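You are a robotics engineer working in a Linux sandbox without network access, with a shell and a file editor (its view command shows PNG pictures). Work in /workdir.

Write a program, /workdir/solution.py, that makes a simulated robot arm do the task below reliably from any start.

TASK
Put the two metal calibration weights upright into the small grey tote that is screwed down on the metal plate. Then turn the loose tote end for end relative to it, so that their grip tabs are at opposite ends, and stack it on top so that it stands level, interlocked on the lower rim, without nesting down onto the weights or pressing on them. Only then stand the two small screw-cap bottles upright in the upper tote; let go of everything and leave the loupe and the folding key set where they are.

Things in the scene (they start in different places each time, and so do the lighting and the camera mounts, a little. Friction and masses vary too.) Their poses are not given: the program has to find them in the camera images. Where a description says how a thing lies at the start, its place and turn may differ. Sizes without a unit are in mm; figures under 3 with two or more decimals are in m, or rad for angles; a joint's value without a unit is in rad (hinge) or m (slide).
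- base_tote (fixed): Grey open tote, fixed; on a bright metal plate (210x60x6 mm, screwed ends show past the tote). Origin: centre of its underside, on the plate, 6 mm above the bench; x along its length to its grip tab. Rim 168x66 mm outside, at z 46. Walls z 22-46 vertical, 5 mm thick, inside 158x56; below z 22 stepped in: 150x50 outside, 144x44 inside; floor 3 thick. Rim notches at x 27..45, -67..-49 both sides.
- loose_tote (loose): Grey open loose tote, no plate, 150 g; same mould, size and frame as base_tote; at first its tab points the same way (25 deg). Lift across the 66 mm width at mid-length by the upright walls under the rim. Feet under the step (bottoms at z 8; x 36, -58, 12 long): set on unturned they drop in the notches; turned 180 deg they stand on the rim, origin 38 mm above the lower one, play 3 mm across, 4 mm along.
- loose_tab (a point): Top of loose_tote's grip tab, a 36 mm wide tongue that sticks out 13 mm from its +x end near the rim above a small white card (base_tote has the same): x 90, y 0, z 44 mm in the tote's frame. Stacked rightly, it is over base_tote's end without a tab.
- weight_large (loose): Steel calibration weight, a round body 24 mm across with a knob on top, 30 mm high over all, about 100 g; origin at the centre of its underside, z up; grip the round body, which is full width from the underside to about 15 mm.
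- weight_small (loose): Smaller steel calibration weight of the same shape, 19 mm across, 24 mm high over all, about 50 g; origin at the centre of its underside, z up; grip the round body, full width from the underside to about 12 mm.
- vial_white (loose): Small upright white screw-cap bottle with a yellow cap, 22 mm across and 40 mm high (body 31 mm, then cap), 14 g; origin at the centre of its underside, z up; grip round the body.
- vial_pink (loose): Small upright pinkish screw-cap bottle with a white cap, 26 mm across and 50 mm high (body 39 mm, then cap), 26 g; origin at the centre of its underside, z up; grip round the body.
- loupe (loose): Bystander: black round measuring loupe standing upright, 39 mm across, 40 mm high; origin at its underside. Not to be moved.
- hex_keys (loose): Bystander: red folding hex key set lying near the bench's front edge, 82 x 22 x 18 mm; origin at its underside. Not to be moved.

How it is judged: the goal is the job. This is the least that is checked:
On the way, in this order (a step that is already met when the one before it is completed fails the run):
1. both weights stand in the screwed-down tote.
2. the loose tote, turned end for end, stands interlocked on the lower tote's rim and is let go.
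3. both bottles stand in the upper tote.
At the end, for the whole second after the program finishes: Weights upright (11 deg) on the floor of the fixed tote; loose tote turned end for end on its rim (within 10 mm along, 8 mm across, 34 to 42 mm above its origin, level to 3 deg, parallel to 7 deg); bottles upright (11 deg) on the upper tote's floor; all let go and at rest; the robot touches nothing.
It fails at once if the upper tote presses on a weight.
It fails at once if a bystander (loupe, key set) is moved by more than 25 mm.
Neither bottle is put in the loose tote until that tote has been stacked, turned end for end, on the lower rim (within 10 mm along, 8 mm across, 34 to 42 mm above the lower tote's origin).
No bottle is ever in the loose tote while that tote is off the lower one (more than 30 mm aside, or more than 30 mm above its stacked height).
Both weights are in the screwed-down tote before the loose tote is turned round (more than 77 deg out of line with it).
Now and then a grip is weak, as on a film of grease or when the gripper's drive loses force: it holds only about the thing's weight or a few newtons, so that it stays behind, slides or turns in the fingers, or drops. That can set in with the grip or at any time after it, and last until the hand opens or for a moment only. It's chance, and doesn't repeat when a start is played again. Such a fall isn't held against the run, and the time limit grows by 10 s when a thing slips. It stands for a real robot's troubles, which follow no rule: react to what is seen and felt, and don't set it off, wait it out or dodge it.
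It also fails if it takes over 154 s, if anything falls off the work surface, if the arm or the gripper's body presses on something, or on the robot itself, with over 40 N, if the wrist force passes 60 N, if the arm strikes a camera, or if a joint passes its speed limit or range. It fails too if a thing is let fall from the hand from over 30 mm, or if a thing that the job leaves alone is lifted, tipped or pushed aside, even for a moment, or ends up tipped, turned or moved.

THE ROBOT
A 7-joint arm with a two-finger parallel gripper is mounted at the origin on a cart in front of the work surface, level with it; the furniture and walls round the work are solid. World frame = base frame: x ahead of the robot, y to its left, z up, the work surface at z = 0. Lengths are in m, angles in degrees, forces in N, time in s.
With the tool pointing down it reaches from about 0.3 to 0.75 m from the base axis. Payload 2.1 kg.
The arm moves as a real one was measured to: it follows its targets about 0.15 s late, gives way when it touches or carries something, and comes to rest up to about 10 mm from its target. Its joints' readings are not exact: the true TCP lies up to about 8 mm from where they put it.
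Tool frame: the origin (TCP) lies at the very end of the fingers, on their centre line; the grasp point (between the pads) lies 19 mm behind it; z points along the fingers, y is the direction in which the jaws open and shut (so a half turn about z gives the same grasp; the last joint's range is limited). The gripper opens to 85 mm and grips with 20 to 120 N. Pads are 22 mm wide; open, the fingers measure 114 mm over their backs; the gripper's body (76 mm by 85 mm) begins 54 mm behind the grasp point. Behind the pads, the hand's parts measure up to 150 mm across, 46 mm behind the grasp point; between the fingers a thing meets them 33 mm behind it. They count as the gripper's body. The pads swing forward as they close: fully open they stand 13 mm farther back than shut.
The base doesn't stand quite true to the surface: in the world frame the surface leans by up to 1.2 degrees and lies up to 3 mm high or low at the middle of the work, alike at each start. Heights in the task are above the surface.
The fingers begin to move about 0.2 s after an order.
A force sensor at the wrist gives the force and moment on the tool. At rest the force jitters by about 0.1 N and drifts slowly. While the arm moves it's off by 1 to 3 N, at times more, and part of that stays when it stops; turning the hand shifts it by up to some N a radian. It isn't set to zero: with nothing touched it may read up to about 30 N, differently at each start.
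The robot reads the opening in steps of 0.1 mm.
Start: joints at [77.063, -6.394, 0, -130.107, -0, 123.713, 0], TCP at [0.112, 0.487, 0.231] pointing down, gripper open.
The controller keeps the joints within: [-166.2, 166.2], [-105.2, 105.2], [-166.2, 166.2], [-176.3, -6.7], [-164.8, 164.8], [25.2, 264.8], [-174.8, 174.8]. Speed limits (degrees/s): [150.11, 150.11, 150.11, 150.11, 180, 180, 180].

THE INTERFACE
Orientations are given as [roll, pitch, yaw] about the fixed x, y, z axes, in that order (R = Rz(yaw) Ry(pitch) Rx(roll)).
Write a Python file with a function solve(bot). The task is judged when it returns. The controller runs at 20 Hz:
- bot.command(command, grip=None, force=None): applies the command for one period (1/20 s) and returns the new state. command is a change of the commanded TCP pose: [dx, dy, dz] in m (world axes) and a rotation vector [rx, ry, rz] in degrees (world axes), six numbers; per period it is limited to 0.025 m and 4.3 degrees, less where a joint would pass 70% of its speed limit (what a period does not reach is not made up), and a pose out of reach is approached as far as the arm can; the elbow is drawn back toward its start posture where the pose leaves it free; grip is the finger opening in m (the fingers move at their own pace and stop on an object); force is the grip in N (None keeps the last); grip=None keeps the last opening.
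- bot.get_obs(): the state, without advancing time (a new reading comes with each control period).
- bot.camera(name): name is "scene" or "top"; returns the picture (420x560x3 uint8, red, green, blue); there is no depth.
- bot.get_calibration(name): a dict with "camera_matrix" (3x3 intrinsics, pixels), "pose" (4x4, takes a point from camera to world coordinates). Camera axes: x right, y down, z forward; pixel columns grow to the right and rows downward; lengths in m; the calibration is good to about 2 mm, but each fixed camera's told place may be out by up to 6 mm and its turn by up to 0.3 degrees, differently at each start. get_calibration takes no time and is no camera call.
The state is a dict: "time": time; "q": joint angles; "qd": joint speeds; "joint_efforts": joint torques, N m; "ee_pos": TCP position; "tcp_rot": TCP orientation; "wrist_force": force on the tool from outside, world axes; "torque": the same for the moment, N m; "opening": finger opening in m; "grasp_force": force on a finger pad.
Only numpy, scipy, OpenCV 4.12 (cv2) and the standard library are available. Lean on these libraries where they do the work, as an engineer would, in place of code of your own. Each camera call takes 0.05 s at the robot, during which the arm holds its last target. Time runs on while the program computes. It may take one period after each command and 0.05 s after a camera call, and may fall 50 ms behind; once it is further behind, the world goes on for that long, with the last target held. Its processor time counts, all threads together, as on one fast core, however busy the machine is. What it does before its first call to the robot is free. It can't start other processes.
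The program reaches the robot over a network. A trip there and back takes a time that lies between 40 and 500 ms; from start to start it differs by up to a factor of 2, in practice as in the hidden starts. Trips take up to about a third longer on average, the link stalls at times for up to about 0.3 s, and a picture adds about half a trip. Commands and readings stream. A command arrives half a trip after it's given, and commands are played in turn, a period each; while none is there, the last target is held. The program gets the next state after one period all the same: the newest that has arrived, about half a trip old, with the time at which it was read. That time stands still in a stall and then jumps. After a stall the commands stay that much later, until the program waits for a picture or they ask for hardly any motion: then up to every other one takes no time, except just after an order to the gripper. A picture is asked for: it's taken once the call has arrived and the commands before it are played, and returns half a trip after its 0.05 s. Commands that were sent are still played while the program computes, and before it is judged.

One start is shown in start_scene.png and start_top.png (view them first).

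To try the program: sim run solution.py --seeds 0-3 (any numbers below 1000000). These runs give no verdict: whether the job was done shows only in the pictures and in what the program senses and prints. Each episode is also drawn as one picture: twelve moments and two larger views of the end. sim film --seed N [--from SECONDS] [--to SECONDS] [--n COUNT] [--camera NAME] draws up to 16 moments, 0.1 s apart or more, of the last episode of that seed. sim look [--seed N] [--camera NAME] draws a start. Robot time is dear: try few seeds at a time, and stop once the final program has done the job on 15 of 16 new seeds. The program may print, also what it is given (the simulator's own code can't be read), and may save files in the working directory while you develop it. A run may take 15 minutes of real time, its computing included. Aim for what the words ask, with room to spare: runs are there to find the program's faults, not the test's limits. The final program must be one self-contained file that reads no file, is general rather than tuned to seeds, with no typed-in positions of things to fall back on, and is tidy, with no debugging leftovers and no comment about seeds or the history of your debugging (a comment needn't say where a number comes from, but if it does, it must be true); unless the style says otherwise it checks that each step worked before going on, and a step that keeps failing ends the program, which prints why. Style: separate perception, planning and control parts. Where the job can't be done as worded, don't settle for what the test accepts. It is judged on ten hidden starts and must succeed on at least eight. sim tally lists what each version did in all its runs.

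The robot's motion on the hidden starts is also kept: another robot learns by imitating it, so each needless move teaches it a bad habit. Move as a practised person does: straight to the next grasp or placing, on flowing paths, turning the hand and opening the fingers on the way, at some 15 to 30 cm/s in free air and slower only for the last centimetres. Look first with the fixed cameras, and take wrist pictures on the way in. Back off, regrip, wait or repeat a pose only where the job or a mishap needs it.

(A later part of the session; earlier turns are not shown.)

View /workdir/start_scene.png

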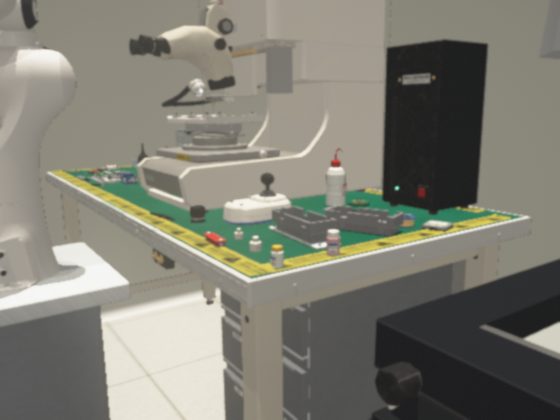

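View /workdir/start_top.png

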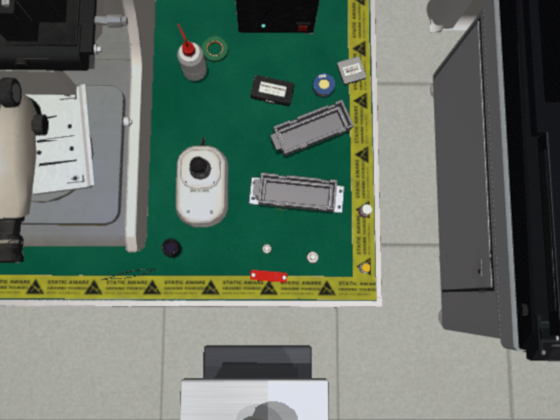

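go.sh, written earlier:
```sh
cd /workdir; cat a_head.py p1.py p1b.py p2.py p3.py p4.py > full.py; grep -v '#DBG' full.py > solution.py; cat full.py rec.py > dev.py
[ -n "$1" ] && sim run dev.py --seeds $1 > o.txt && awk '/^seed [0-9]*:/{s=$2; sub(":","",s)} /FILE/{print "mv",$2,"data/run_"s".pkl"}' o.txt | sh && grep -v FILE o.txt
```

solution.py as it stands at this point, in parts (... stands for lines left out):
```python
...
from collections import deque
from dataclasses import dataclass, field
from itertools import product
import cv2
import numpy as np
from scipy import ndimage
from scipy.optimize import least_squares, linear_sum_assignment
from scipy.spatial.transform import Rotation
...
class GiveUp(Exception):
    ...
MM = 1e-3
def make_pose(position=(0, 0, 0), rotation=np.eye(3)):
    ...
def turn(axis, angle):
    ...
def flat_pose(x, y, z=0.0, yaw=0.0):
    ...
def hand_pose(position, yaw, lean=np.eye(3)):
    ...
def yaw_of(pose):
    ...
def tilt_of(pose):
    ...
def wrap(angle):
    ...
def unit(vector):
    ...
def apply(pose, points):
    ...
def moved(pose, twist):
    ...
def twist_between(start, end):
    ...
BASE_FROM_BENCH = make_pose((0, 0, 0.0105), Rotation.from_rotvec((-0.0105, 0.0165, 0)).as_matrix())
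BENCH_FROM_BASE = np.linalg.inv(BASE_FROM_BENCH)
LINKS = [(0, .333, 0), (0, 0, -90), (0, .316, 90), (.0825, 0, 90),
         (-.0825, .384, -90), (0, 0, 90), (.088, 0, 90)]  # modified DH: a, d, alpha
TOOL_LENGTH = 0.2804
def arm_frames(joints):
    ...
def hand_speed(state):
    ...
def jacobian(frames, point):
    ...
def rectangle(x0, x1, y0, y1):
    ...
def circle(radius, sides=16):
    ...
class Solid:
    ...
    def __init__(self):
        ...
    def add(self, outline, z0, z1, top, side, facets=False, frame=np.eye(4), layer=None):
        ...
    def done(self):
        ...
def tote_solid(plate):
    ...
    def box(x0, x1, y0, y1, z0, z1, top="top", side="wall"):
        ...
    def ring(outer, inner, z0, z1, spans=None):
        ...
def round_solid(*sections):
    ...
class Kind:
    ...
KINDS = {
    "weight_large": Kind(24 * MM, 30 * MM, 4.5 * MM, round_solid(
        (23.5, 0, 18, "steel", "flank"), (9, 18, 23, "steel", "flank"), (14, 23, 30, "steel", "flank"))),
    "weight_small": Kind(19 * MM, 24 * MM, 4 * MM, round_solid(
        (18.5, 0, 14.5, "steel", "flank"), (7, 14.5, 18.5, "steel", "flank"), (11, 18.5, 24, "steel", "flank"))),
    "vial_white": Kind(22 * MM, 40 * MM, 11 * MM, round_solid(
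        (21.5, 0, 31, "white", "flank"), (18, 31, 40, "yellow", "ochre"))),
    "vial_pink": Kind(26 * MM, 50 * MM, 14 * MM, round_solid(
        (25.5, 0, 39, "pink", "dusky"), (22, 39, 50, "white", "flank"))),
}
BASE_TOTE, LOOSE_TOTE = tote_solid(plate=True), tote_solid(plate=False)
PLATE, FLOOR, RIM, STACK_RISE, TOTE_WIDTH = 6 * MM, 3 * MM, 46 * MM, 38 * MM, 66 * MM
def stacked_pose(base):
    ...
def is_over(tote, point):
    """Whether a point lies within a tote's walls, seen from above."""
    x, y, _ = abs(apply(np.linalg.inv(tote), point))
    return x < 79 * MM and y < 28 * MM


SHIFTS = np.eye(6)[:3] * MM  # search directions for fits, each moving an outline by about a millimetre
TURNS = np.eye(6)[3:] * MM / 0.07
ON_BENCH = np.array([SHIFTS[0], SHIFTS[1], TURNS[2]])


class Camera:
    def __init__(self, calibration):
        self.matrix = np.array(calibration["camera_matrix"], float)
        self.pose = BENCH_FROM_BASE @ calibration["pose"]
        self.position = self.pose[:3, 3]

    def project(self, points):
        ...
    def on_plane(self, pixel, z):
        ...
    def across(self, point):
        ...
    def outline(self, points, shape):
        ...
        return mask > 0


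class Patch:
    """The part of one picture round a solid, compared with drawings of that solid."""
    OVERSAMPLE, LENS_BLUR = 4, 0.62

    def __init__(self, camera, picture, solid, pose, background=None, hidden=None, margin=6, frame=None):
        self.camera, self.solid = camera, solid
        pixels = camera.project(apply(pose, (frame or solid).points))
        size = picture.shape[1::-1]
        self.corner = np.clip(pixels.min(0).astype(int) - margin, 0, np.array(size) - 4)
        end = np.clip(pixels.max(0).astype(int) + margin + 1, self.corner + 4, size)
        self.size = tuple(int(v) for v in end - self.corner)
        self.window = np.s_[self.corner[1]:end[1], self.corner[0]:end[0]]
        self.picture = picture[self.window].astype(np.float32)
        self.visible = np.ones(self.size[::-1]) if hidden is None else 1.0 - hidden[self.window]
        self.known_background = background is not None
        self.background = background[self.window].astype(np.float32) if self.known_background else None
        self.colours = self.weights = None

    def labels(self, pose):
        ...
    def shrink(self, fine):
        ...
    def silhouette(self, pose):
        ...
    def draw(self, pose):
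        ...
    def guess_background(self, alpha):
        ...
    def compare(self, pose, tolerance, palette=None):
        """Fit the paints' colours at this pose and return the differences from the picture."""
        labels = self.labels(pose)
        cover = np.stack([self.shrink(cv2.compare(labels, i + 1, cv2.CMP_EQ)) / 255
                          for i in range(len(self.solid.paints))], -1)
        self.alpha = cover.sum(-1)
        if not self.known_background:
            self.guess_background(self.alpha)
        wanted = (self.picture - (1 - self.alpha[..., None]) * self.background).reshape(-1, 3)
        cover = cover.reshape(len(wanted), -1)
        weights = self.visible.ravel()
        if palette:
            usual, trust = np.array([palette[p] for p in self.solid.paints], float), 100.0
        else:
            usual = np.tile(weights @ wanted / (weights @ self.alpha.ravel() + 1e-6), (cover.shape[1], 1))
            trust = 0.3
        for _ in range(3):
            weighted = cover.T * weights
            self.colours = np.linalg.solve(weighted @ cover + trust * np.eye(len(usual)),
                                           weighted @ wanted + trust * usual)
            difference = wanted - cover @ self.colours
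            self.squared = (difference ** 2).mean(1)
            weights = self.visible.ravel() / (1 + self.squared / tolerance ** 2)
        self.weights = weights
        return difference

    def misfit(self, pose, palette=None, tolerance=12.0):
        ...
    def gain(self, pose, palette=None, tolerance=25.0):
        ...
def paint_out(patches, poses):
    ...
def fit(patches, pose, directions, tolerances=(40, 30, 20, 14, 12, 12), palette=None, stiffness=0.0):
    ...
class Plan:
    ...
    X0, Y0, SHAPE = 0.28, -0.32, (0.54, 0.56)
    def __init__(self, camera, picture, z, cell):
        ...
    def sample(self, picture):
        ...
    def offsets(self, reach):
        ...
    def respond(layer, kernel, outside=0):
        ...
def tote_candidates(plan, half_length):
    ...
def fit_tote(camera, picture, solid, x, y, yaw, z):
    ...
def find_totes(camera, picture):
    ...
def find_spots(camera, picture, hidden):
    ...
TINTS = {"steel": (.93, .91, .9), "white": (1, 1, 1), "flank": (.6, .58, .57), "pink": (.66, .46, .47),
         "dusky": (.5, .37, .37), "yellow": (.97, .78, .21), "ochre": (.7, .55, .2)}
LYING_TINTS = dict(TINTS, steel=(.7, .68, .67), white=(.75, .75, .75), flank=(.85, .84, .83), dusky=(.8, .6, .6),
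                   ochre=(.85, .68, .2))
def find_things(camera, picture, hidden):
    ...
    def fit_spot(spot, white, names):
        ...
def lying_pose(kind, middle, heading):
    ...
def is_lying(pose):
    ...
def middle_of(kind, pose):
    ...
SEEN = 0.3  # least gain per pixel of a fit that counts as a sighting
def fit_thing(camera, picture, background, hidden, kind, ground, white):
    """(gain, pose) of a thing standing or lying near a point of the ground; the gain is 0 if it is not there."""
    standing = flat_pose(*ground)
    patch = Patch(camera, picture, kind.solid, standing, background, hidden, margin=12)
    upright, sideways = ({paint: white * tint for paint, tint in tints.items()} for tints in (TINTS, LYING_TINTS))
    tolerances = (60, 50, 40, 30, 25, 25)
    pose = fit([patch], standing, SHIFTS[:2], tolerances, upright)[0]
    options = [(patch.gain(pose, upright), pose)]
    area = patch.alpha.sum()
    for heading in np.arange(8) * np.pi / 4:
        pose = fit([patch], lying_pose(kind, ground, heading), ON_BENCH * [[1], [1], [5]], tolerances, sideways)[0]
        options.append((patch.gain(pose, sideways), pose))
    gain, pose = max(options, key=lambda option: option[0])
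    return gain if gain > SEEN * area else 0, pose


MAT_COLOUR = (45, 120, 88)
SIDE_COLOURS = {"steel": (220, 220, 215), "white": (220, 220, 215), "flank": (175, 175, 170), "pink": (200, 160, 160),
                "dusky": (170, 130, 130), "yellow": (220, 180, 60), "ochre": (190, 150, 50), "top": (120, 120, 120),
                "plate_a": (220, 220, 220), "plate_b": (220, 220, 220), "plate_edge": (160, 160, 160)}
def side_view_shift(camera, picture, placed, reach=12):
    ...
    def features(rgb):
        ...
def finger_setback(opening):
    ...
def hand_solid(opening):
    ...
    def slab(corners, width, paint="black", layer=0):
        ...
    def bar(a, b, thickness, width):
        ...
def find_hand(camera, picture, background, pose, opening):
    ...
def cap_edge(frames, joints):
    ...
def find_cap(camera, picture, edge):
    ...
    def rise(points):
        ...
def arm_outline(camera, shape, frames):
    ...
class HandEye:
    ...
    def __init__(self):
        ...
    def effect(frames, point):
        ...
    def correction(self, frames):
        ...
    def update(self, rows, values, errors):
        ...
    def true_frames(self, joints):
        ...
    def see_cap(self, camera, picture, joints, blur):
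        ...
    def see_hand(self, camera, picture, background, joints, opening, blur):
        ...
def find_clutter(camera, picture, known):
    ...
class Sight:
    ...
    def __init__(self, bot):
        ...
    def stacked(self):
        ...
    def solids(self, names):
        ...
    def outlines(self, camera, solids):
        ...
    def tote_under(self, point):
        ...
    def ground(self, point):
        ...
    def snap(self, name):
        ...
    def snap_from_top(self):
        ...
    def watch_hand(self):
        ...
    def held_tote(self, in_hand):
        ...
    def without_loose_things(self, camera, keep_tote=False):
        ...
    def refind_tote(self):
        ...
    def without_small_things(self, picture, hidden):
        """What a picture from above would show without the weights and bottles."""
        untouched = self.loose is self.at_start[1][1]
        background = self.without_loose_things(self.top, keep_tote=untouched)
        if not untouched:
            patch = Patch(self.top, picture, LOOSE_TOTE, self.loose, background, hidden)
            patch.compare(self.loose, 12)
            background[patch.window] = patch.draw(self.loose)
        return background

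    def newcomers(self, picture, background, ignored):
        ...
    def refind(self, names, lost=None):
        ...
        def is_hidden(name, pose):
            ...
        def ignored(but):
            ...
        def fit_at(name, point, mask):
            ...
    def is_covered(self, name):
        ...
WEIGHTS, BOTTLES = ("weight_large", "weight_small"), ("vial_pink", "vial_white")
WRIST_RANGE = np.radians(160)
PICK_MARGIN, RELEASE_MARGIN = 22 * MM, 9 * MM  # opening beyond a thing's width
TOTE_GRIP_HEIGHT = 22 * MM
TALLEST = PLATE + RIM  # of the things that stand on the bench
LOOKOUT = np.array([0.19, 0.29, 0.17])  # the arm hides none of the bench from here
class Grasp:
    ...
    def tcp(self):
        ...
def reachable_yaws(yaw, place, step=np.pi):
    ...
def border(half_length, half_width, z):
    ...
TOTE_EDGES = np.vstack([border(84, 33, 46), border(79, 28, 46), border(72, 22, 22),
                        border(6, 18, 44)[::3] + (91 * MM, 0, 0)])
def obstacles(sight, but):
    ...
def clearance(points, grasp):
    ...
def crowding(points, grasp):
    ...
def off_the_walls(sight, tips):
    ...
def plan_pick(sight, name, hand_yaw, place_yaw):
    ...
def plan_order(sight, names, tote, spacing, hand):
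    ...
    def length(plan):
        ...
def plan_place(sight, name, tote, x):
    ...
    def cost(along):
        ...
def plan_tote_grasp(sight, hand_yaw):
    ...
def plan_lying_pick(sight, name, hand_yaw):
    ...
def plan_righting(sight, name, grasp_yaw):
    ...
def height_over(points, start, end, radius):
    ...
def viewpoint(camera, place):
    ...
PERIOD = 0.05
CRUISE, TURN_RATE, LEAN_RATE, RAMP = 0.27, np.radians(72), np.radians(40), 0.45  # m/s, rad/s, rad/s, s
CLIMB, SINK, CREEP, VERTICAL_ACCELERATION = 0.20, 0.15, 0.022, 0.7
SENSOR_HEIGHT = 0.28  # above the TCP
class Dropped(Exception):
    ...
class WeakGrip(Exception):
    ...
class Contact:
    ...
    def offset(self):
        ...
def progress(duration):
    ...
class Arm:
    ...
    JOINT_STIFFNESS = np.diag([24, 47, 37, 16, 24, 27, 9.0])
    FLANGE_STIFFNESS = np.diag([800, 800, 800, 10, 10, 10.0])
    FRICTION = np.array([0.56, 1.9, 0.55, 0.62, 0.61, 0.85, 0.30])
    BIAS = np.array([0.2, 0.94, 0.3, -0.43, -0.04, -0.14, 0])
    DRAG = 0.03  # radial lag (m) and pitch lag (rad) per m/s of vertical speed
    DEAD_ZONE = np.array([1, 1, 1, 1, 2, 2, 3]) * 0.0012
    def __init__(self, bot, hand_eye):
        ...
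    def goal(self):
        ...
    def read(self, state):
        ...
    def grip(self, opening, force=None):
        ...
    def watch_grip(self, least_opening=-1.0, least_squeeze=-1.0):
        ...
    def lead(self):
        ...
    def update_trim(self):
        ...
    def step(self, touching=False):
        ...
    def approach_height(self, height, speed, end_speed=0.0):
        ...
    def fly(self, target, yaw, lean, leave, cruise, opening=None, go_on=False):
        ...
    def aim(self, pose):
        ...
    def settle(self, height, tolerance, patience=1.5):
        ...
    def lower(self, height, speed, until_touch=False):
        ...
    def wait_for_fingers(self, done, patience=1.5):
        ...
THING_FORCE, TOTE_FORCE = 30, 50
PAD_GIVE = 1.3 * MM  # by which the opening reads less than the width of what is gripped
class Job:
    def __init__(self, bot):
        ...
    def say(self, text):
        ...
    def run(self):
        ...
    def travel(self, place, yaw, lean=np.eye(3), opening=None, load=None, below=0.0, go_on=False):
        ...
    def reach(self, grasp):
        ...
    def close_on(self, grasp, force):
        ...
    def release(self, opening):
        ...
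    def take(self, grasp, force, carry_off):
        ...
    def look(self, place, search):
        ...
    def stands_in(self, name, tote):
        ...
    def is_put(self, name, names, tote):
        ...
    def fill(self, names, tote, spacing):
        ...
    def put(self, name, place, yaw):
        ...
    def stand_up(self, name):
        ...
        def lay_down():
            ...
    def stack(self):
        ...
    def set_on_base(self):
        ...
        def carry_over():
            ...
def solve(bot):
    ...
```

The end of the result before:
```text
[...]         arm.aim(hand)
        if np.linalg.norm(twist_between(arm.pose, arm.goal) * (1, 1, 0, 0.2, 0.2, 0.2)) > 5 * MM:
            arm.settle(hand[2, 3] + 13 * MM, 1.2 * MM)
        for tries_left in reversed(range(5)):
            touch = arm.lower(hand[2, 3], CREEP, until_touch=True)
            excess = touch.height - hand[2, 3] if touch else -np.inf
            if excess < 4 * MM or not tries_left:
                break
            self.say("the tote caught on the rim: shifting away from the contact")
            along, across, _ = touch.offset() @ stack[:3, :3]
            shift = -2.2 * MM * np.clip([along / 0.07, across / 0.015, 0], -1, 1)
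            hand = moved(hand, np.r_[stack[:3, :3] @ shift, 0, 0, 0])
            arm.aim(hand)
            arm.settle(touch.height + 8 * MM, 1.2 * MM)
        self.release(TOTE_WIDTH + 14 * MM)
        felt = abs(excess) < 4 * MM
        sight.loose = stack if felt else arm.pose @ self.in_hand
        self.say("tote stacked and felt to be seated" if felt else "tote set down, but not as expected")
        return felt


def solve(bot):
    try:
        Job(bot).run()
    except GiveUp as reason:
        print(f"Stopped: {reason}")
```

```bash
cd /workdir && md5sum solution.py && sim run solution.py --seeds 100-103 | tee f1.txt
```

```text
b1fcbd9c467f54a3d5bb5fcc082afa35  solution.py
seed 100: ran (42.61 s, 1.46 s of it while the program computed)
  peaks (forces smoothed over 0.04 s; joint_speed as a share of its limit): {'wrist_N': 10.94, 'joint_speed': 0.53}
  printed:
      8.9 s  weight_small set down and felt on the floor
     13.8 s  weight_large set down and felt on the floor
     22.4 s  tote stacked and felt to be seated
     29.3 s  vial_pink set down and felt on the floor
     32.4 s  weak grip: setting it down to grip again
     38.2 s  vial_white set down and felt on the floor
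     39.9 s  done: the stack and both bottles are seen in place
seed 101: ran (42.56 s, 1.58 s of it while the program computed)
  peaks (forces smoothed over 0.04 s; joint_speed as a share of its limit): {'wrist_N': 8.44, 'joint_speed': 0.45}
  printed:
      9.1 s  weight_large set down and felt on the floor
     16.1 s  weight_small set down and felt on the floor
     25.1 s  tote stacked and felt to be seated
     31.8 s  vial_pink set down and felt on the floor
     38.4 s  vial_white set down and felt on the floor
     40.0 s  done: the stack and both bottles are seen in place
seed 102: ran (40.04 s, 1.37 s of it while the program computed)
  peaks (forces smoothed over 0.04 s; joint_speed as a share of its limit): {'wrist_N': 8.72, 'joint_speed': 0.45}
  printed:
      9.4 s  weight_large set down and felt on the floor
     15.3 s  weight_small set down and felt on the floor
     24.3 s  tote stacked and felt to be seated
     30.7 s  vial_white set down and felt on the floor
     36.2 s  vial_pink set down and felt on the floor
     37.7 s  done: the stack and both bottles are seen in place
seed 103: ran (44.91 s, 2.05 s of it while the program computed)
  peaks (forces smoothed over 0.04 s; joint_speed as a share of its limit): {'wrist_N': 8.88, 'joint_speed': 0.43}
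  printed:
     10.6 s  weight_small set down and felt on the floor
     17.5 s  weight_large set down and felt on the floor
     25.8 s  tote stacked and felt to be seated
     32.4 s  vial_white set down and felt on the floor
     39.1 s  vial_pink set down, but not as expected
     41.5 s  done: the stack and both bottles are seen in place
seed 100 drawn, picture: /workdir/pics/film_75_100.png
seed 101 drawn, picture: /workdir/pics/film_75_101.png
seed 102 drawn, picture: /workdir/pics/film_75_102.png
seed 103 drawn, picture: /workdir/pics/film_75_103.png
4 run
```

```bash
cd /workdir && cat > ends.py <<'E'
import sys,glob,cv2,numpy as np,os
T=[]
for s in sys.argv[1:]:
    im=cv2.imread(max(glob.glob(f'pics/film_*_{s}.png'),key=os.path.getmtime))
    a=cv2.resize(im[675+80:675+340,180:440],(520,520),interpolation=cv2.INTER_CUBIC)
    b=cv2.resize(im[675+140:675+320,600+190:600+460],(520,347),interpolation=cv2.INTER_CUBIC)
    cv2.putText(a,s,(5,25),0,.9,(0,255,255),2);T.append(np.vstack([a,b]))
cv2.imwrite('u.png',np.hstack(T))
E
python3 ends.py 100 101 102 103
```

View /workdir/u.png

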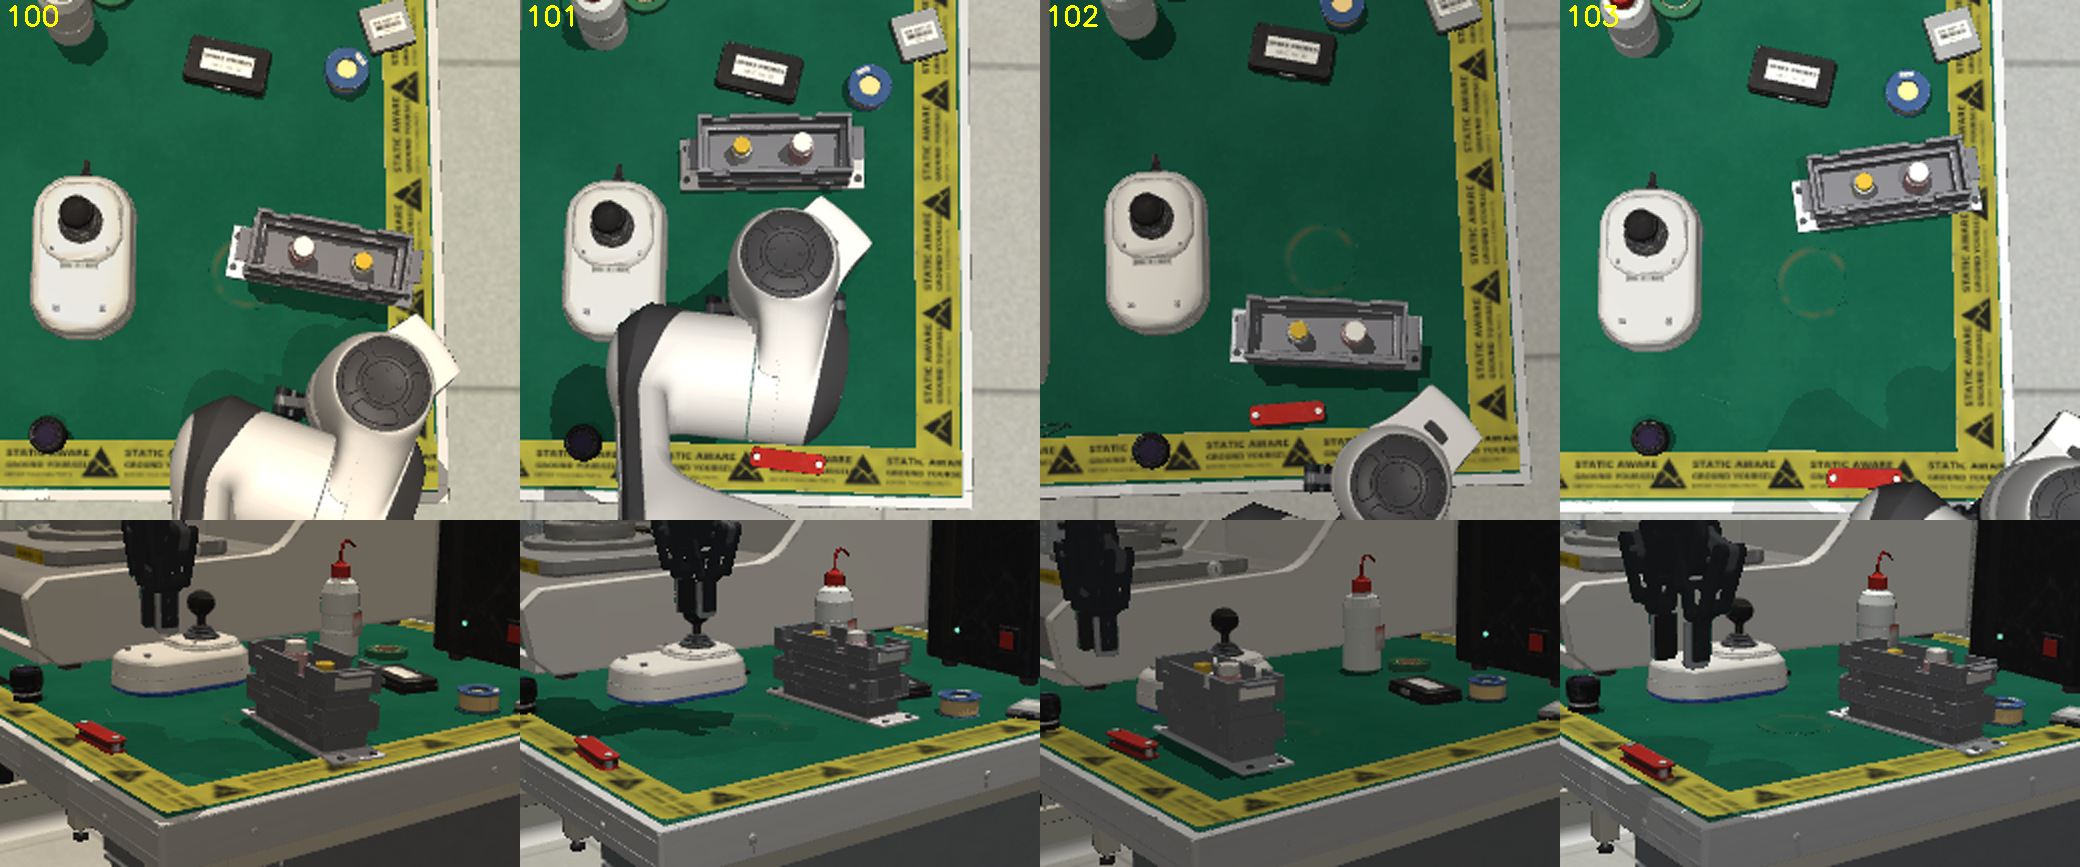

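```bash
cd /workdir && sim run solution.py --seeds 104-107 | tee f2.txt | grep -v -e 'felt on' -e printed -e drawn; python3 ends.py 104 105 106 107
```

View /workdir/u.png

```text
seed 104: ran (40.28 s, 1.66 s of it while the program computed)
  peaks (forces smoothed over 0.04 s; joint_speed as a share of its limit): {'wrist_N': 8.78, 'joint_speed': 0.41}
     23.9 s  tote stacked and felt to be seated
     37.4 s  done: the stack and both bottles are seen in place
seed 105: ran (39.63 s, 1.36 s of it while the program computed)
  peaks (forces smoothed over 0.04 s; joint_speed as a share of its limit): {'wrist_N': 10.09, 'joint_speed': 0.45}
     23.0 s  tote stacked and felt to be seated
     37.1 s  done: the stack and both bottles are seen in place
seed 106: ran (47.43 s, 1.76 s of it while the program computed)
  peaks (forces smoothed over 0.04 s; joint_speed as a share of its limit): {'wrist_N': 7.65, 'joint_speed': 0.44}
     26.4 s  tote stacked and felt to be seated
     45.0 s  done: the stack and both bottles are seen in place
seed 107: ran (43.34 s, 1.28 s of it while the program computed)
  peaks (forces smoothed over 0.04 s; joint_speed as a share of its limit): {'wrist_N': 9.86, 'joint_speed': 0.49}
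     11.9 s  weak grip: setting it down to grip again
     25.8 s  tote stacked and felt to be seated
     40.6 s  done: the stack and both bottles are seen in place
4 run
```

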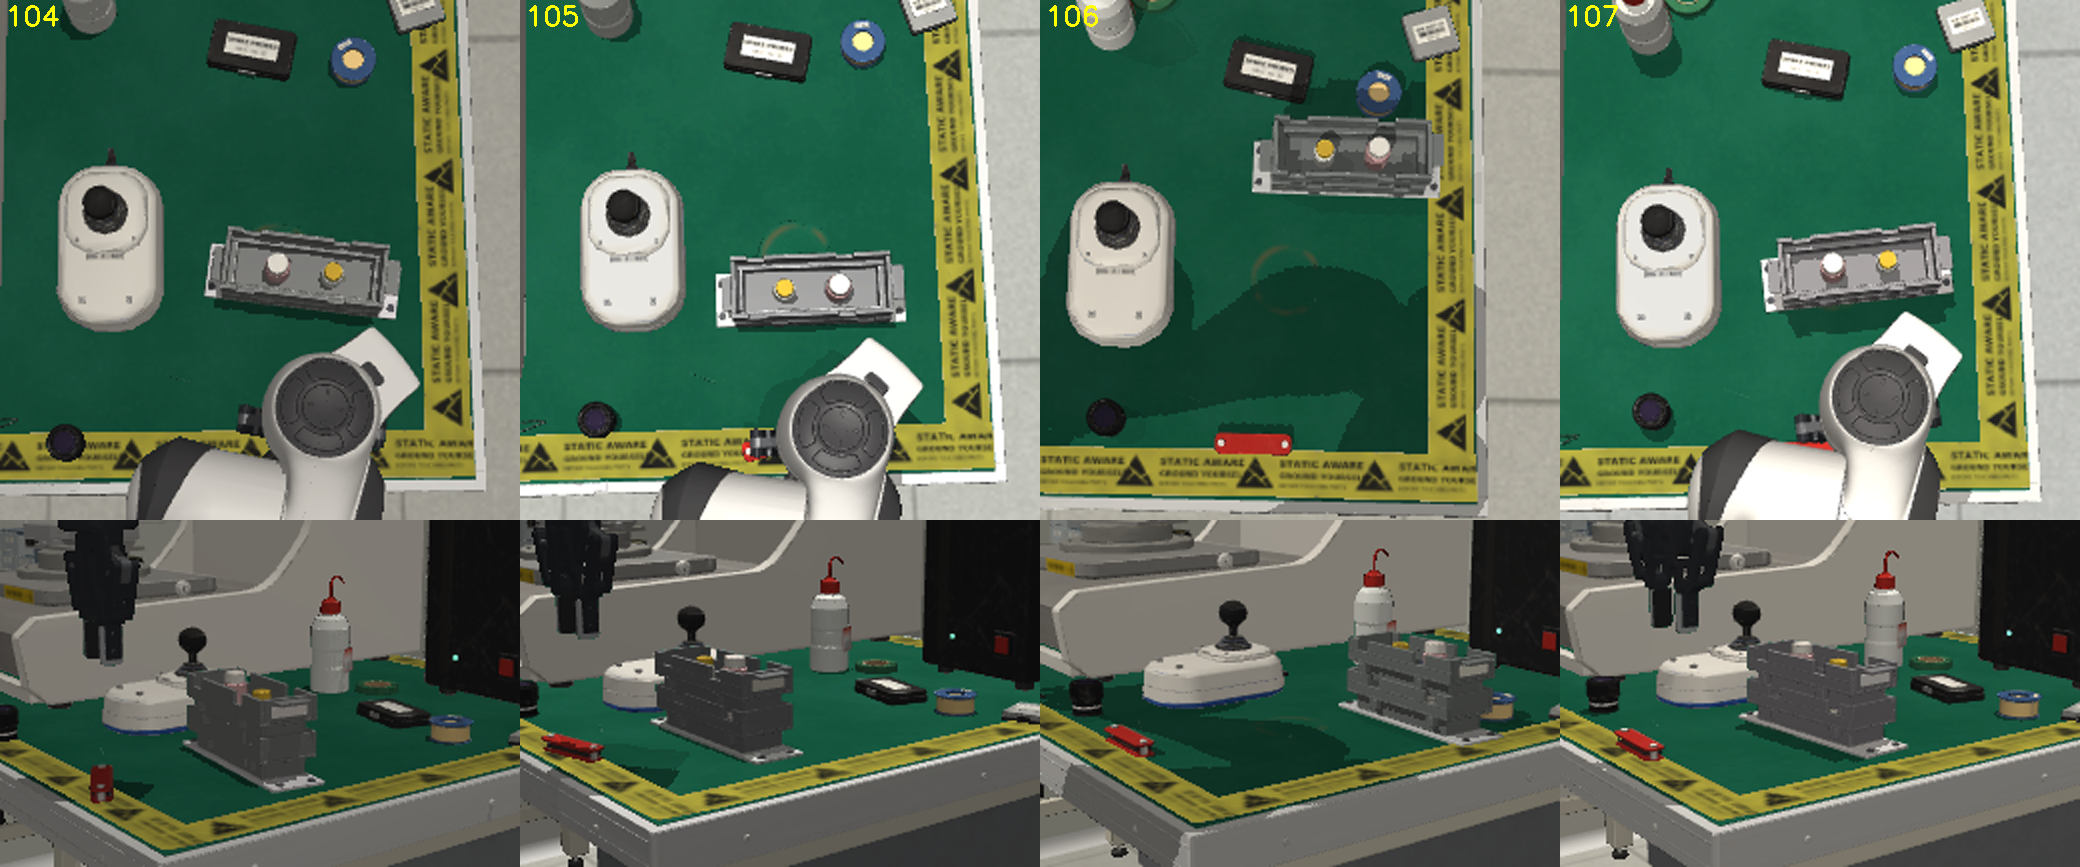

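```bash
cd /workdir && cat f2.txt | sed -n '/seed 106: ran/,/done/p'; sim film --seed 106 --from 40 --to 43 --n 4 --camera top; ls pics | tail -5; sim tally | tail -20
```

View /workdir/pics/film_76_104.png

```text
seed 106: ran (47.43 s, 1.76 s of it while the program computed)
  peaks (forces smoothed over 0.04 s; joint_speed as a share of its limit): {'wrist_N': 7.65, 'joint_speed': 0.44}
  printed:
     10.1 s  weight_large set down and felt on the floor
     17.4 s  weight_small set down and felt on the floor
     26.4 s  tote stacked and felt to be seated
     33.1 s  vial_white set down and felt on the floor
     39.7 s  vial_pink set down and felt on the floor
     45.0 s  done: the stack and both bottles are seen in place
picture: /workdir/pics/part_2_106.png
film_79_106.png
film_79_107.png
part_0_13.png
part_1_19.png
part_2_106.png
version 1, cap.py: 2 runs, on seeds 0-1; peak wrist force 0 N, highest fall 0 mm, largest shift of a thing to be left alone 0 mm
version 2, cap.py: 42 runs, on seeds 2-43; peak wrist force 0 N, highest fall 0 mm, largest shift of a thing to be left alone 0 mm
version 3, ex1.py: 1 runs, on seeds 4; peak wrist force 2 N, highest fall 0 mm, largest shift of a thing to be left alone 0 mm
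version 4, ex2.py: 3 runs, on seeds 0-2; peak wrist force 3 N, highest fall 0 mm, largest shift of a thing to be left alone 0 mm
version 5, dev.py: 1 runs, on seeds 4; peak wrist force 3 N, highest fall 0 mm, largest shift of a thing to be left alone 0 mm
version 6, dev.py: 4 runs, on seeds 0-3; peak wrist force 12 N, highest fall 1 mm, largest shift of a thing to be left alone 0 mm
version 7, dev.py: 8 runs, on seeds 4-11; peak wrist force 12 N, highest fall 0 mm, largest shift of a thing to be left alone 0 mm
version 8, dev.py: 4 runs, on seeds 12-15; peak wrist force 16 N, highest fall 64 mm, largest shift of a thing to be left alone 0 mm
version 9, dev.py: 3 runs, on seeds 16-18; peak wrist force 25 N, highest fall 83 mm, largest shift of a thing to be left alone 0 mm
version 10, dev.py: 2 runs, on seeds 18-19; peak wrist force 38 N, highest fall 70 mm, largest shift of a thing to be left alone 0 mm
version 11, dev.py: 1 runs, on seeds 19; peak wrist force 10 N, highest fall 53 mm, largest shift of a thing to be left alone 0 mm
version 12, solution.py as it stands: 8 runs, on seeds 100-107; peak wrist force 11 N, highest fall 0 mm, largest shift of a thing to be left alone 0 mm
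```

```text
The path /workdir/pics/film_76_104.png does not exist. Please provide a valid path.
```

View /workdir/pics/film_79_104.png

View /workdir/pics/part_2_106.png

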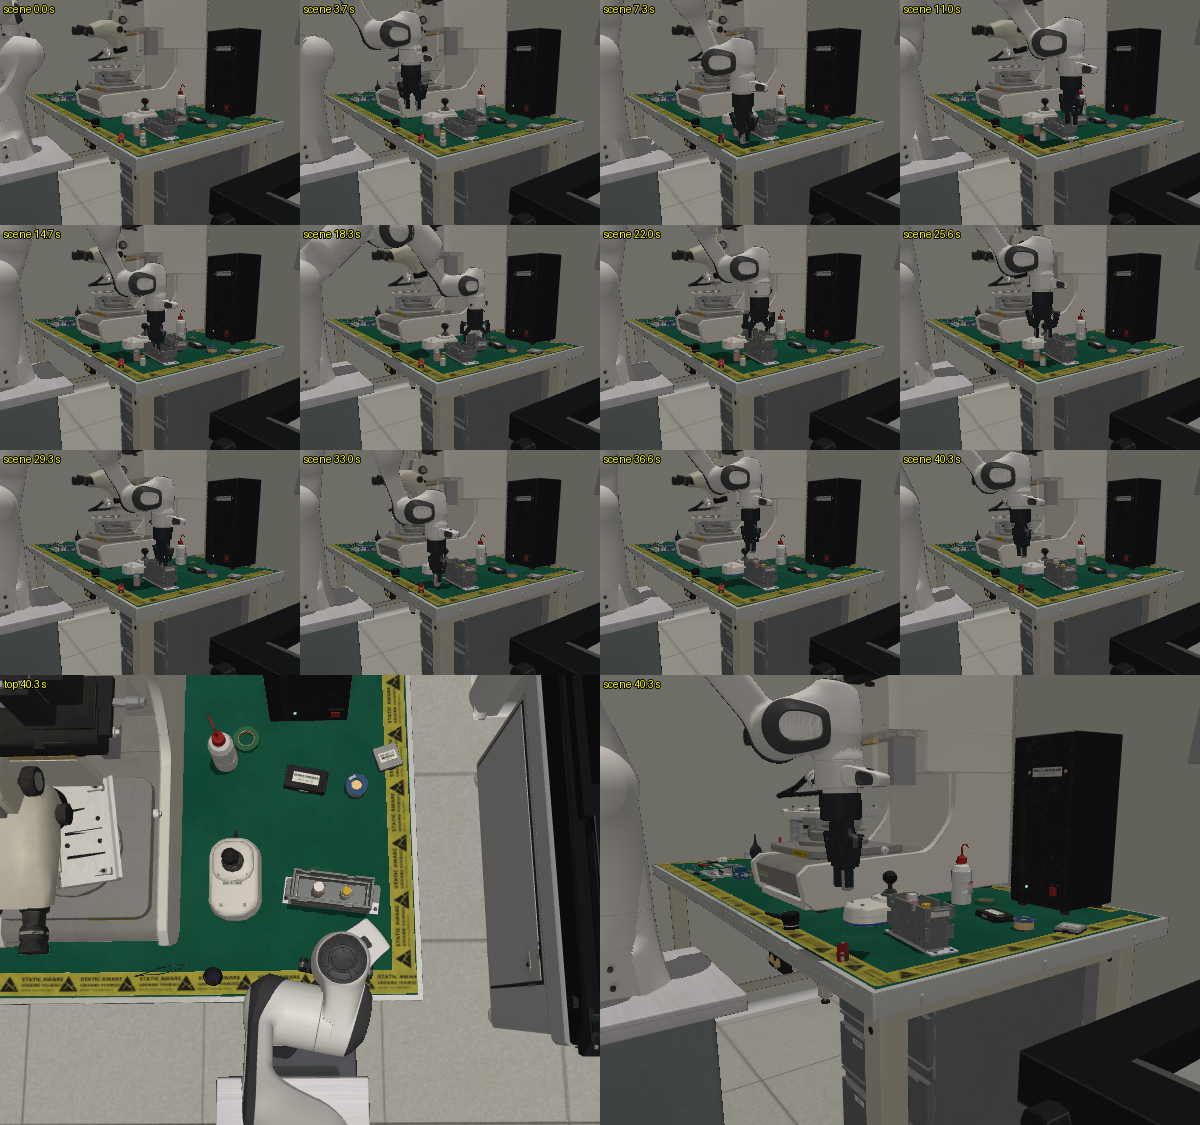

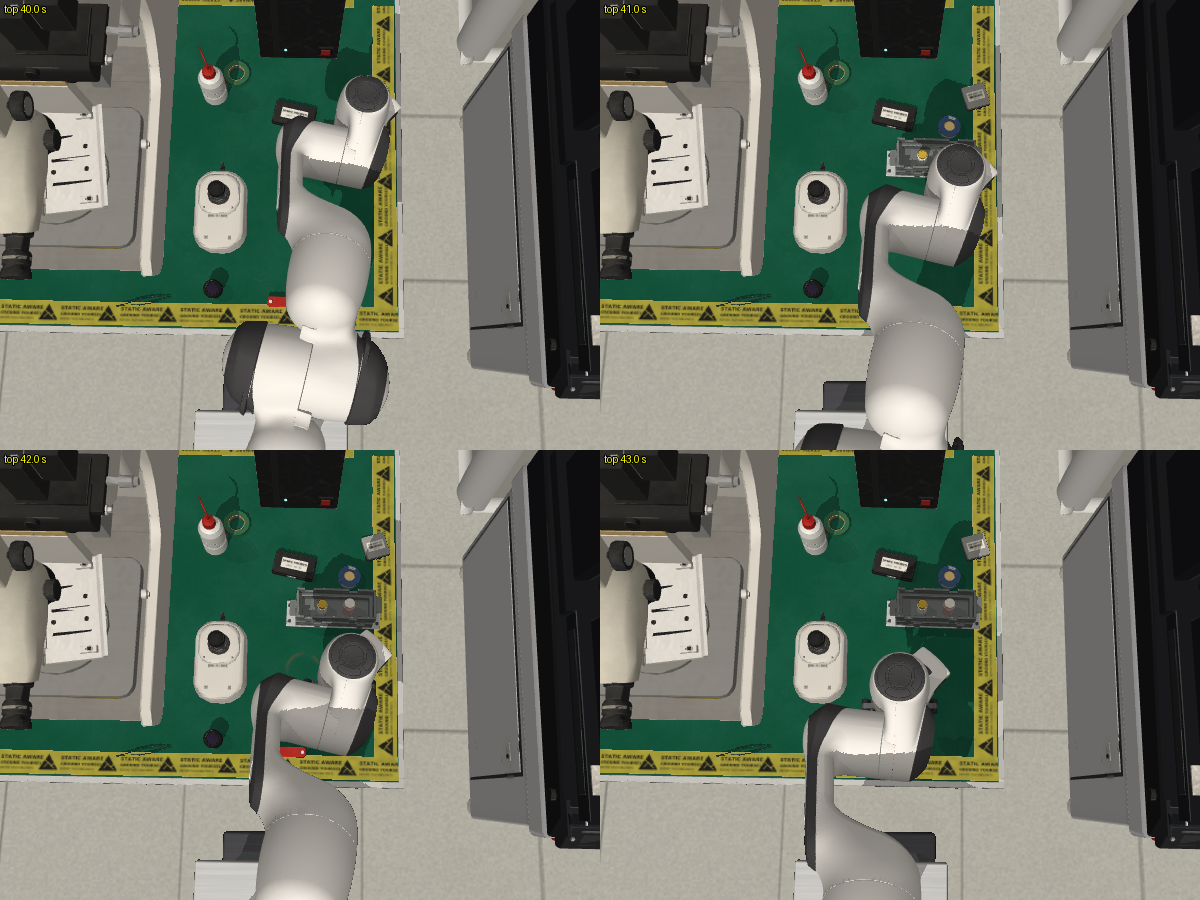

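```bash
cd /workdir && export OPENBLAS_NUM_THREADS=1; cat > sh.py <<'E'
import pickle,sys,numpy as np
from solution import *
for sd in range(4,20):
    L=pickle.load(open(f'data/run_{sd}.pkl','rb'));P=L['pics']
    class B:
        im=None
        def camera(s,n): return next(p for p in P if p[0]==n)[1] if s.im is None else s.im
        def get_obs(s): return P[-1][2]
        def get_calibration(s,n): return L['cal'][n]
    b=B();S=Sight(b);S.hand_eye.state=L['state'];S.loose=stacked_pose(S.base)
    for w in WEIGHTS:S.things[w]=S.base@flat_pose(0,0,.003)
    last=[p for p in P if p[0]=='top'][-1][1];b.im=last
    best=None
    for j in(1,-1):
        for n,k in zip(BOTTLES,(j,-j)):S.things[n]=S.loose@flat_pose(k*.029,0,.003)
        m=S.refind(BOTTLES)
        if not m and not any(is_lying(S.things[n]) for n in BOTTLES):best=dict(S.things);break
    if not best: print(sd,'?');continue
    r=[]
    for f in(.85,.75,.65,.55):
        mask=ndimage.gaussian_filter(ndimage.binary_dilation(S.outlines(S.top,[(LOOSE_TOTE,S.loose)]),iterations=10)*1.,1)[...,None]
        b.im=np.uint8(last*(1-mask*(1-f)));S.things=dict(best);m=S.refind(BOTTLES)
        r.append(''.join('-' if n in m else 'L' if is_lying(S.things[n]) else 's' if np.linalg.norm(S.things[n][:3,3]-best[n][:3,3])<.005 else 'X' for n in BOTTLES))
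    print(sd,r)
E
python3 sh.py
```

```bash
cd /workdir && sim run solution.py --seeds 108-111 | tee f3.txt | grep -v -e 'felt on' -e printed -e drawn; python3 ends.py 108 109 110 111
```

View /workdir/u.png

```text
4 ['ss', 's-', '--', '--']
5 ['ss', 's-', '--', '--']
6 ['ss', 's-', '--', '--']
7 ['s-', 's-', '--', '--']
8 ['ss', 's-', '--', '--']
9 ['ss', 's-', '--', '--']
10 ['ss', 's-', '--', '--']
11 ['ss', 'ss', 'sX', '-X']
12 ['s-', 's-', '--', '--']
13 ['sX', '-X', '-X', '-X']
14 ['ss', 's-', '--', '--']
15 ['ss', 's-', '--', '--']
16 ['ss', 's-', '--', '--']
17 ['ss', 's-', '--', '--']
18 ['s-', '--', '--', '--']
19 ['s-', '--', '--', '--']
```

```text
seed 108: ran (46.66 s, 1.46 s of it while the program computed)
  peaks (forces smoothed over 0.04 s; joint_speed as a share of its limit): {'wrist_N': 18.55, 'joint_speed': 0.48}
     24.5 s  tote stacked and felt to be seated
     28.2 s  weak grip: setting it down to grip again
     28.6 s  vial_white has left the fingers
     44.2 s  done: the stack and both bottles are seen in place
seed 109: ran (44.83 s, 1.62 s of it while the program computed)
  peaks (forces smoothed over 0.04 s; joint_speed as a share of its limit): {'wrist_N': 9.03, 'joint_speed': 0.46}
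     26.5 s  tote stacked and felt to be seated
     42.1 s  done: the stack and both bottles are seen in place
seed 110: ran (47.08 s, 1.26 s of it while the program computed)
  peaks (forces smoothed over 0.04 s; joint_speed as a share of its limit): {'wrist_N': 12.15, 'joint_speed': 0.45}
     19.0 s  weak grip: setting it down to grip again
     21.8 s  weak grip: setting it down to grip again
     29.2 s  tote stacked and felt to be seated
     44.5 s  done: the stack and both bottles are seen in place
seed 111: ran (47.87 s, 2.27 s of it while the program computed)
  peaks (forces smoothed over 0.04 s; joint_speed as a share of its limit): {'wrist_N': 8.87, 'joint_speed': 0.44}
     25.7 s  tote stacked and felt to be seated
    Stopped: cannot find vial_pink
4 run
```

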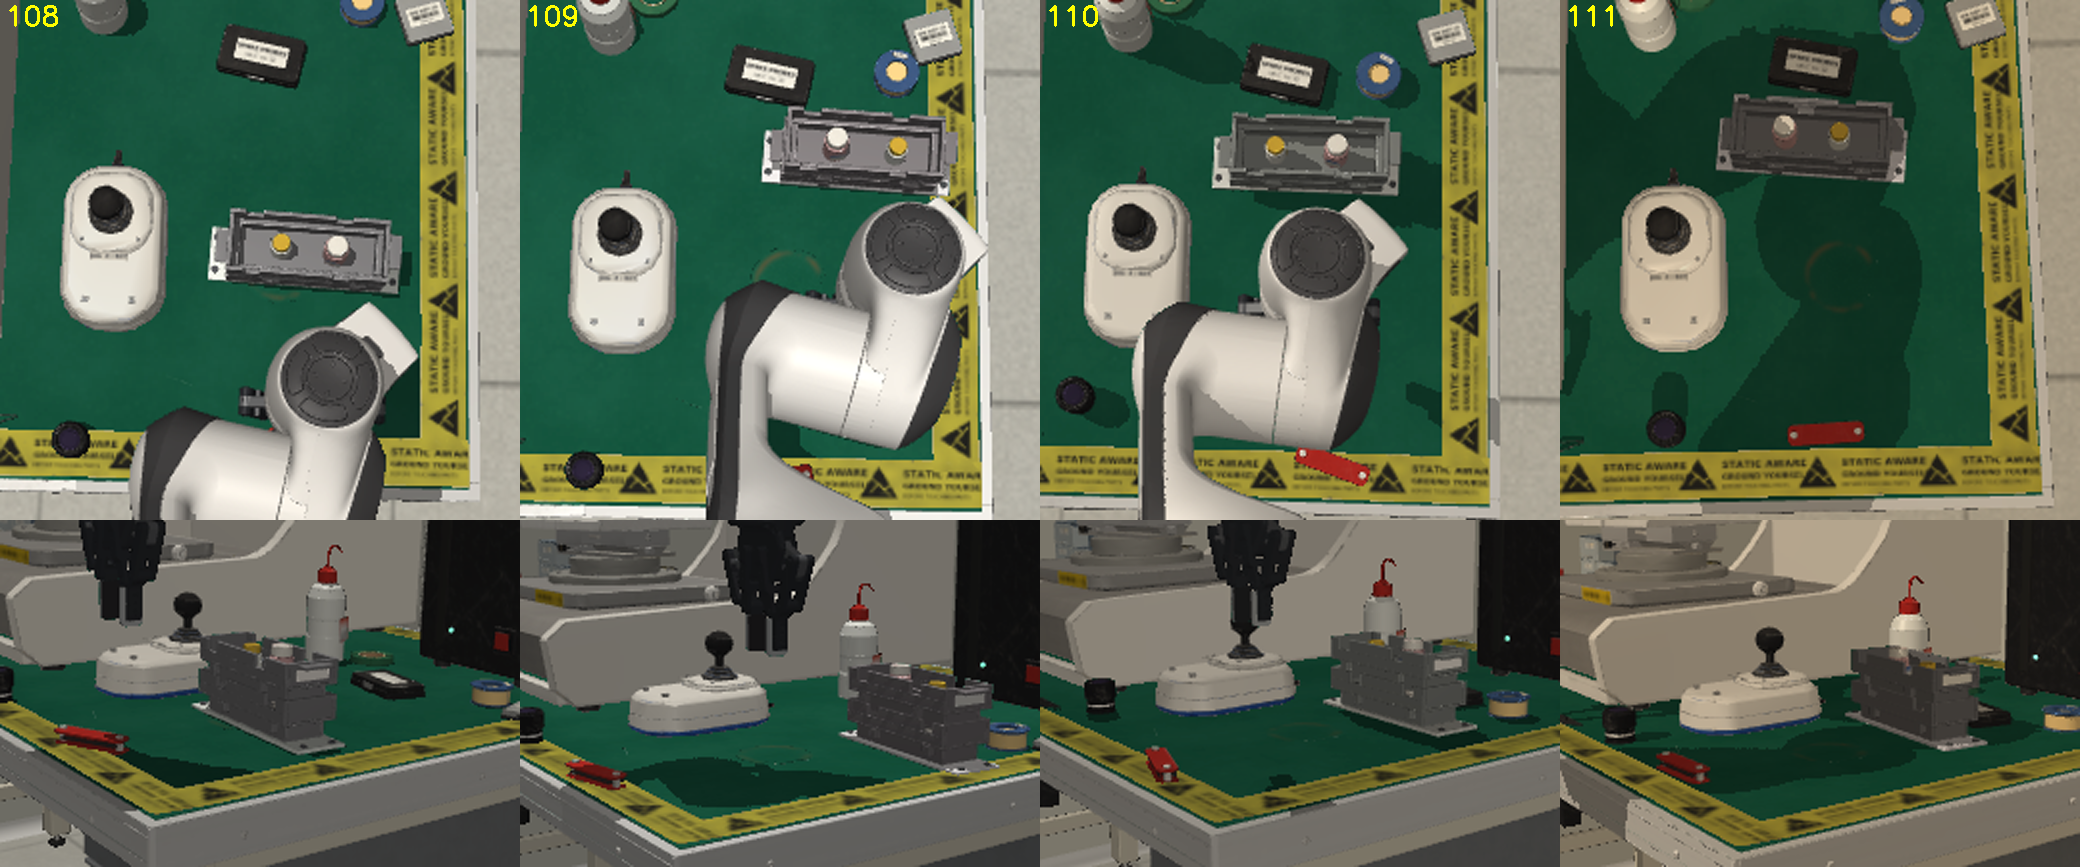

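```bash
cd /workdir && export OPENBLAS_NUM_THREADS=1; cp solution.py old_sol.py; python3 - <<'E'
s=open('p1.py').read()
s=s.replace("""            usual, trust = np.array([palette[p] for p in self.solid.paints], float), 100.0
""","""            usual, trust = np.array([palette[p] for p in self.solid.paints], float), 100.0
            if self.known_background:
                drawn = cover @ usual
                light = weights @ (drawn * wanted).sum(1) / (weights @ (drawn * drawn).sum(1) + 1e-6)
                usual *= np.clip(light, self.shades[0], self.shades[1])
""") if 0 else s
s=s.replace("margin=6, frame=None):","margin=6, frame=None, shadows=False):")
s=s.replace("        self.camera, self.solid = camera, solid\n","        self.camera, self.solid, self.shadows = camera, solid, shadows\n")
s=s.replace("""            usual, trust = np.array([palette[p] for p in self.solid.paints], float), 100.0
""","""            usual, trust = np.array([palette[p] for p in self.solid.paints], float), 100.0
            if self.shadows:
                drawn = cover @ usual
                light = weights @ (drawn * wanted).sum(1) / (weights @ (drawn * drawn).sum(1) + 1e-6)
                usual *= np.clip(light, SHADE, 1 / SHADE)
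""")
s=s.replace("standing, background, hidden, margin=12)","standing, background, hidden, margin=12, shadows=True)")
s=s.replace("""ON_BENCH = np.array([SHIFTS[0], SHIFTS[1], TURNS[2]])
""","""ON_BENCH = np.array([SHIFTS[0], SHIFTS[1], TURNS[2]])
SHADE = 0.6  # share of the light that is left in a shadow
""")
open('p1.py','w').write(s)
s=open('p1b.py').read()
s=s.replace("""            background[patch.window] = patch.draw(self.loose)
        return background
""","""            background[patch.window] = patch.draw(self.loose)
        light = picture.sum(2, keepdims=True) / (background.sum(2, keepdims=True) + 1)
        return background * np.clip(light, SHADE, 1)
""")
open('p1b.py','w').write(s)
E
bash go.sh; cat > sh2.py <<'E'
import pickle,sys,numpy as np,importlib
M=importlib.import_module(sys.argv[1]);globals().update(vars(M));M.SEEN=-99
rng=np.random.default_rng(0);T={};F={}
for sd in range(4,20):
    L=pickle.load(open(f'data/run_{sd}.pkl','rb'));P=L['pics']
    class B:
        def camera(s,n): return next(p for p in P if p[0]==n)[1]
        def get_calibration(s,n): return L['cal'][n]
    S=Sight(B());S.hand_eye.state=L['state'];tops=[p for p in P if p[0]=='top']
    def per(im,bg,hid,n,pt):
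        g,p=fit_thing(S.top,im,bg,hid,KINDS[n],S.ground(pt),S.white)
        return g/Patch(S.top,im,KINDS[n].solid,p).silhouette(flat_pose(*S.ground(pt))).sum(),p
    for stage in(0,1):
        pic=tops[0 if stage==0 else -1];hid=arm_outline(S.top,pic[1].shape,S.hand_eye.true_frames(pic[2]['q']))
        if stage:
            S.loose=stacked_pose(S.base)
            if sd in(18,): pass
        for f in(1,.8,.62):
            mask=ndimage.gaussian_filter((ndimage.gaussian_filter(rng.normal(size=(420,560)),25)>-.006)*1.,.8)[...,None]
            im=np.uint8(pic[1]*(1-mask*(1-f)));bg=S.without_small_things(im,hid)
            if stage==0:
                for n in S.things:
                    ig=hid|ndimage.binary_dilation(S.outlines(S.top,S.solids(set(S.things)-{n})))
                    g,p=per(im,bg,ig,n,S.things[n][:3,3]);T.setdefault(('bench',n,f),[]).append(-g if is_lying(p) else g)
                ig=hid|ndimage.binary_dilation(S.outlines(S.top,S.solids(S.things)),iterations=2)
                for n in S.things: F.setdefault(('base',n,f),[]).append(per(im,bg,ig,n,apply(S.base,(.026,0,0)))[0])
            else:
                if f==1: 
                    j=max((1,-1),key=lambda j:per(im,bg,hid,'vial_white',apply(S.loose,(j*.029,0,0)))[0]+per(im,bg,hid,'vial_pink',apply(S.loose,(-j*.029,0,0)))[0])
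                    for n,k in zip(BOTTLES,(-j,j)):S.things[n]=S.loose@flat_pose(k*.029,0,.003)
                for n in BOTTLES:
                    ig=hid|ndimage.binary_dilation(S.outlines(S.top,S.solids(set(BOTTLES)-{n})))
                    g,p=per(im,bg,ig,n,S.things[n][:3,3]);T.setdefault(('tote',n,f),[]).append(-g if is_lying(p) else g)
                ig=hid|ndimage.binary_dilation(S.outlines(S.top,S.solids(BOTTLES)))
                for q in S.newcomers(im,bg,ig):
                    for n in S.things: F.setdefault(('new',n,f),[]).append(per(im,bg,ig,n,q)[0])
for k in sorted(T):print('true',k,np.round(np.sort(T[k])[[0,1,2,8]],2))
for k in sorted(F):print('false',k,len(F[k]),np.round(np.sort(F[k])[::-1][:4],2))
E
python3 sh2.py solution > n.txt & python3 sh2.py old_sol > oo.txt; wait; paste n.txt <(sed 's/.*)//' oo.txt) | column -t -s $'\t'
```

```text
bash: column: command not found
```

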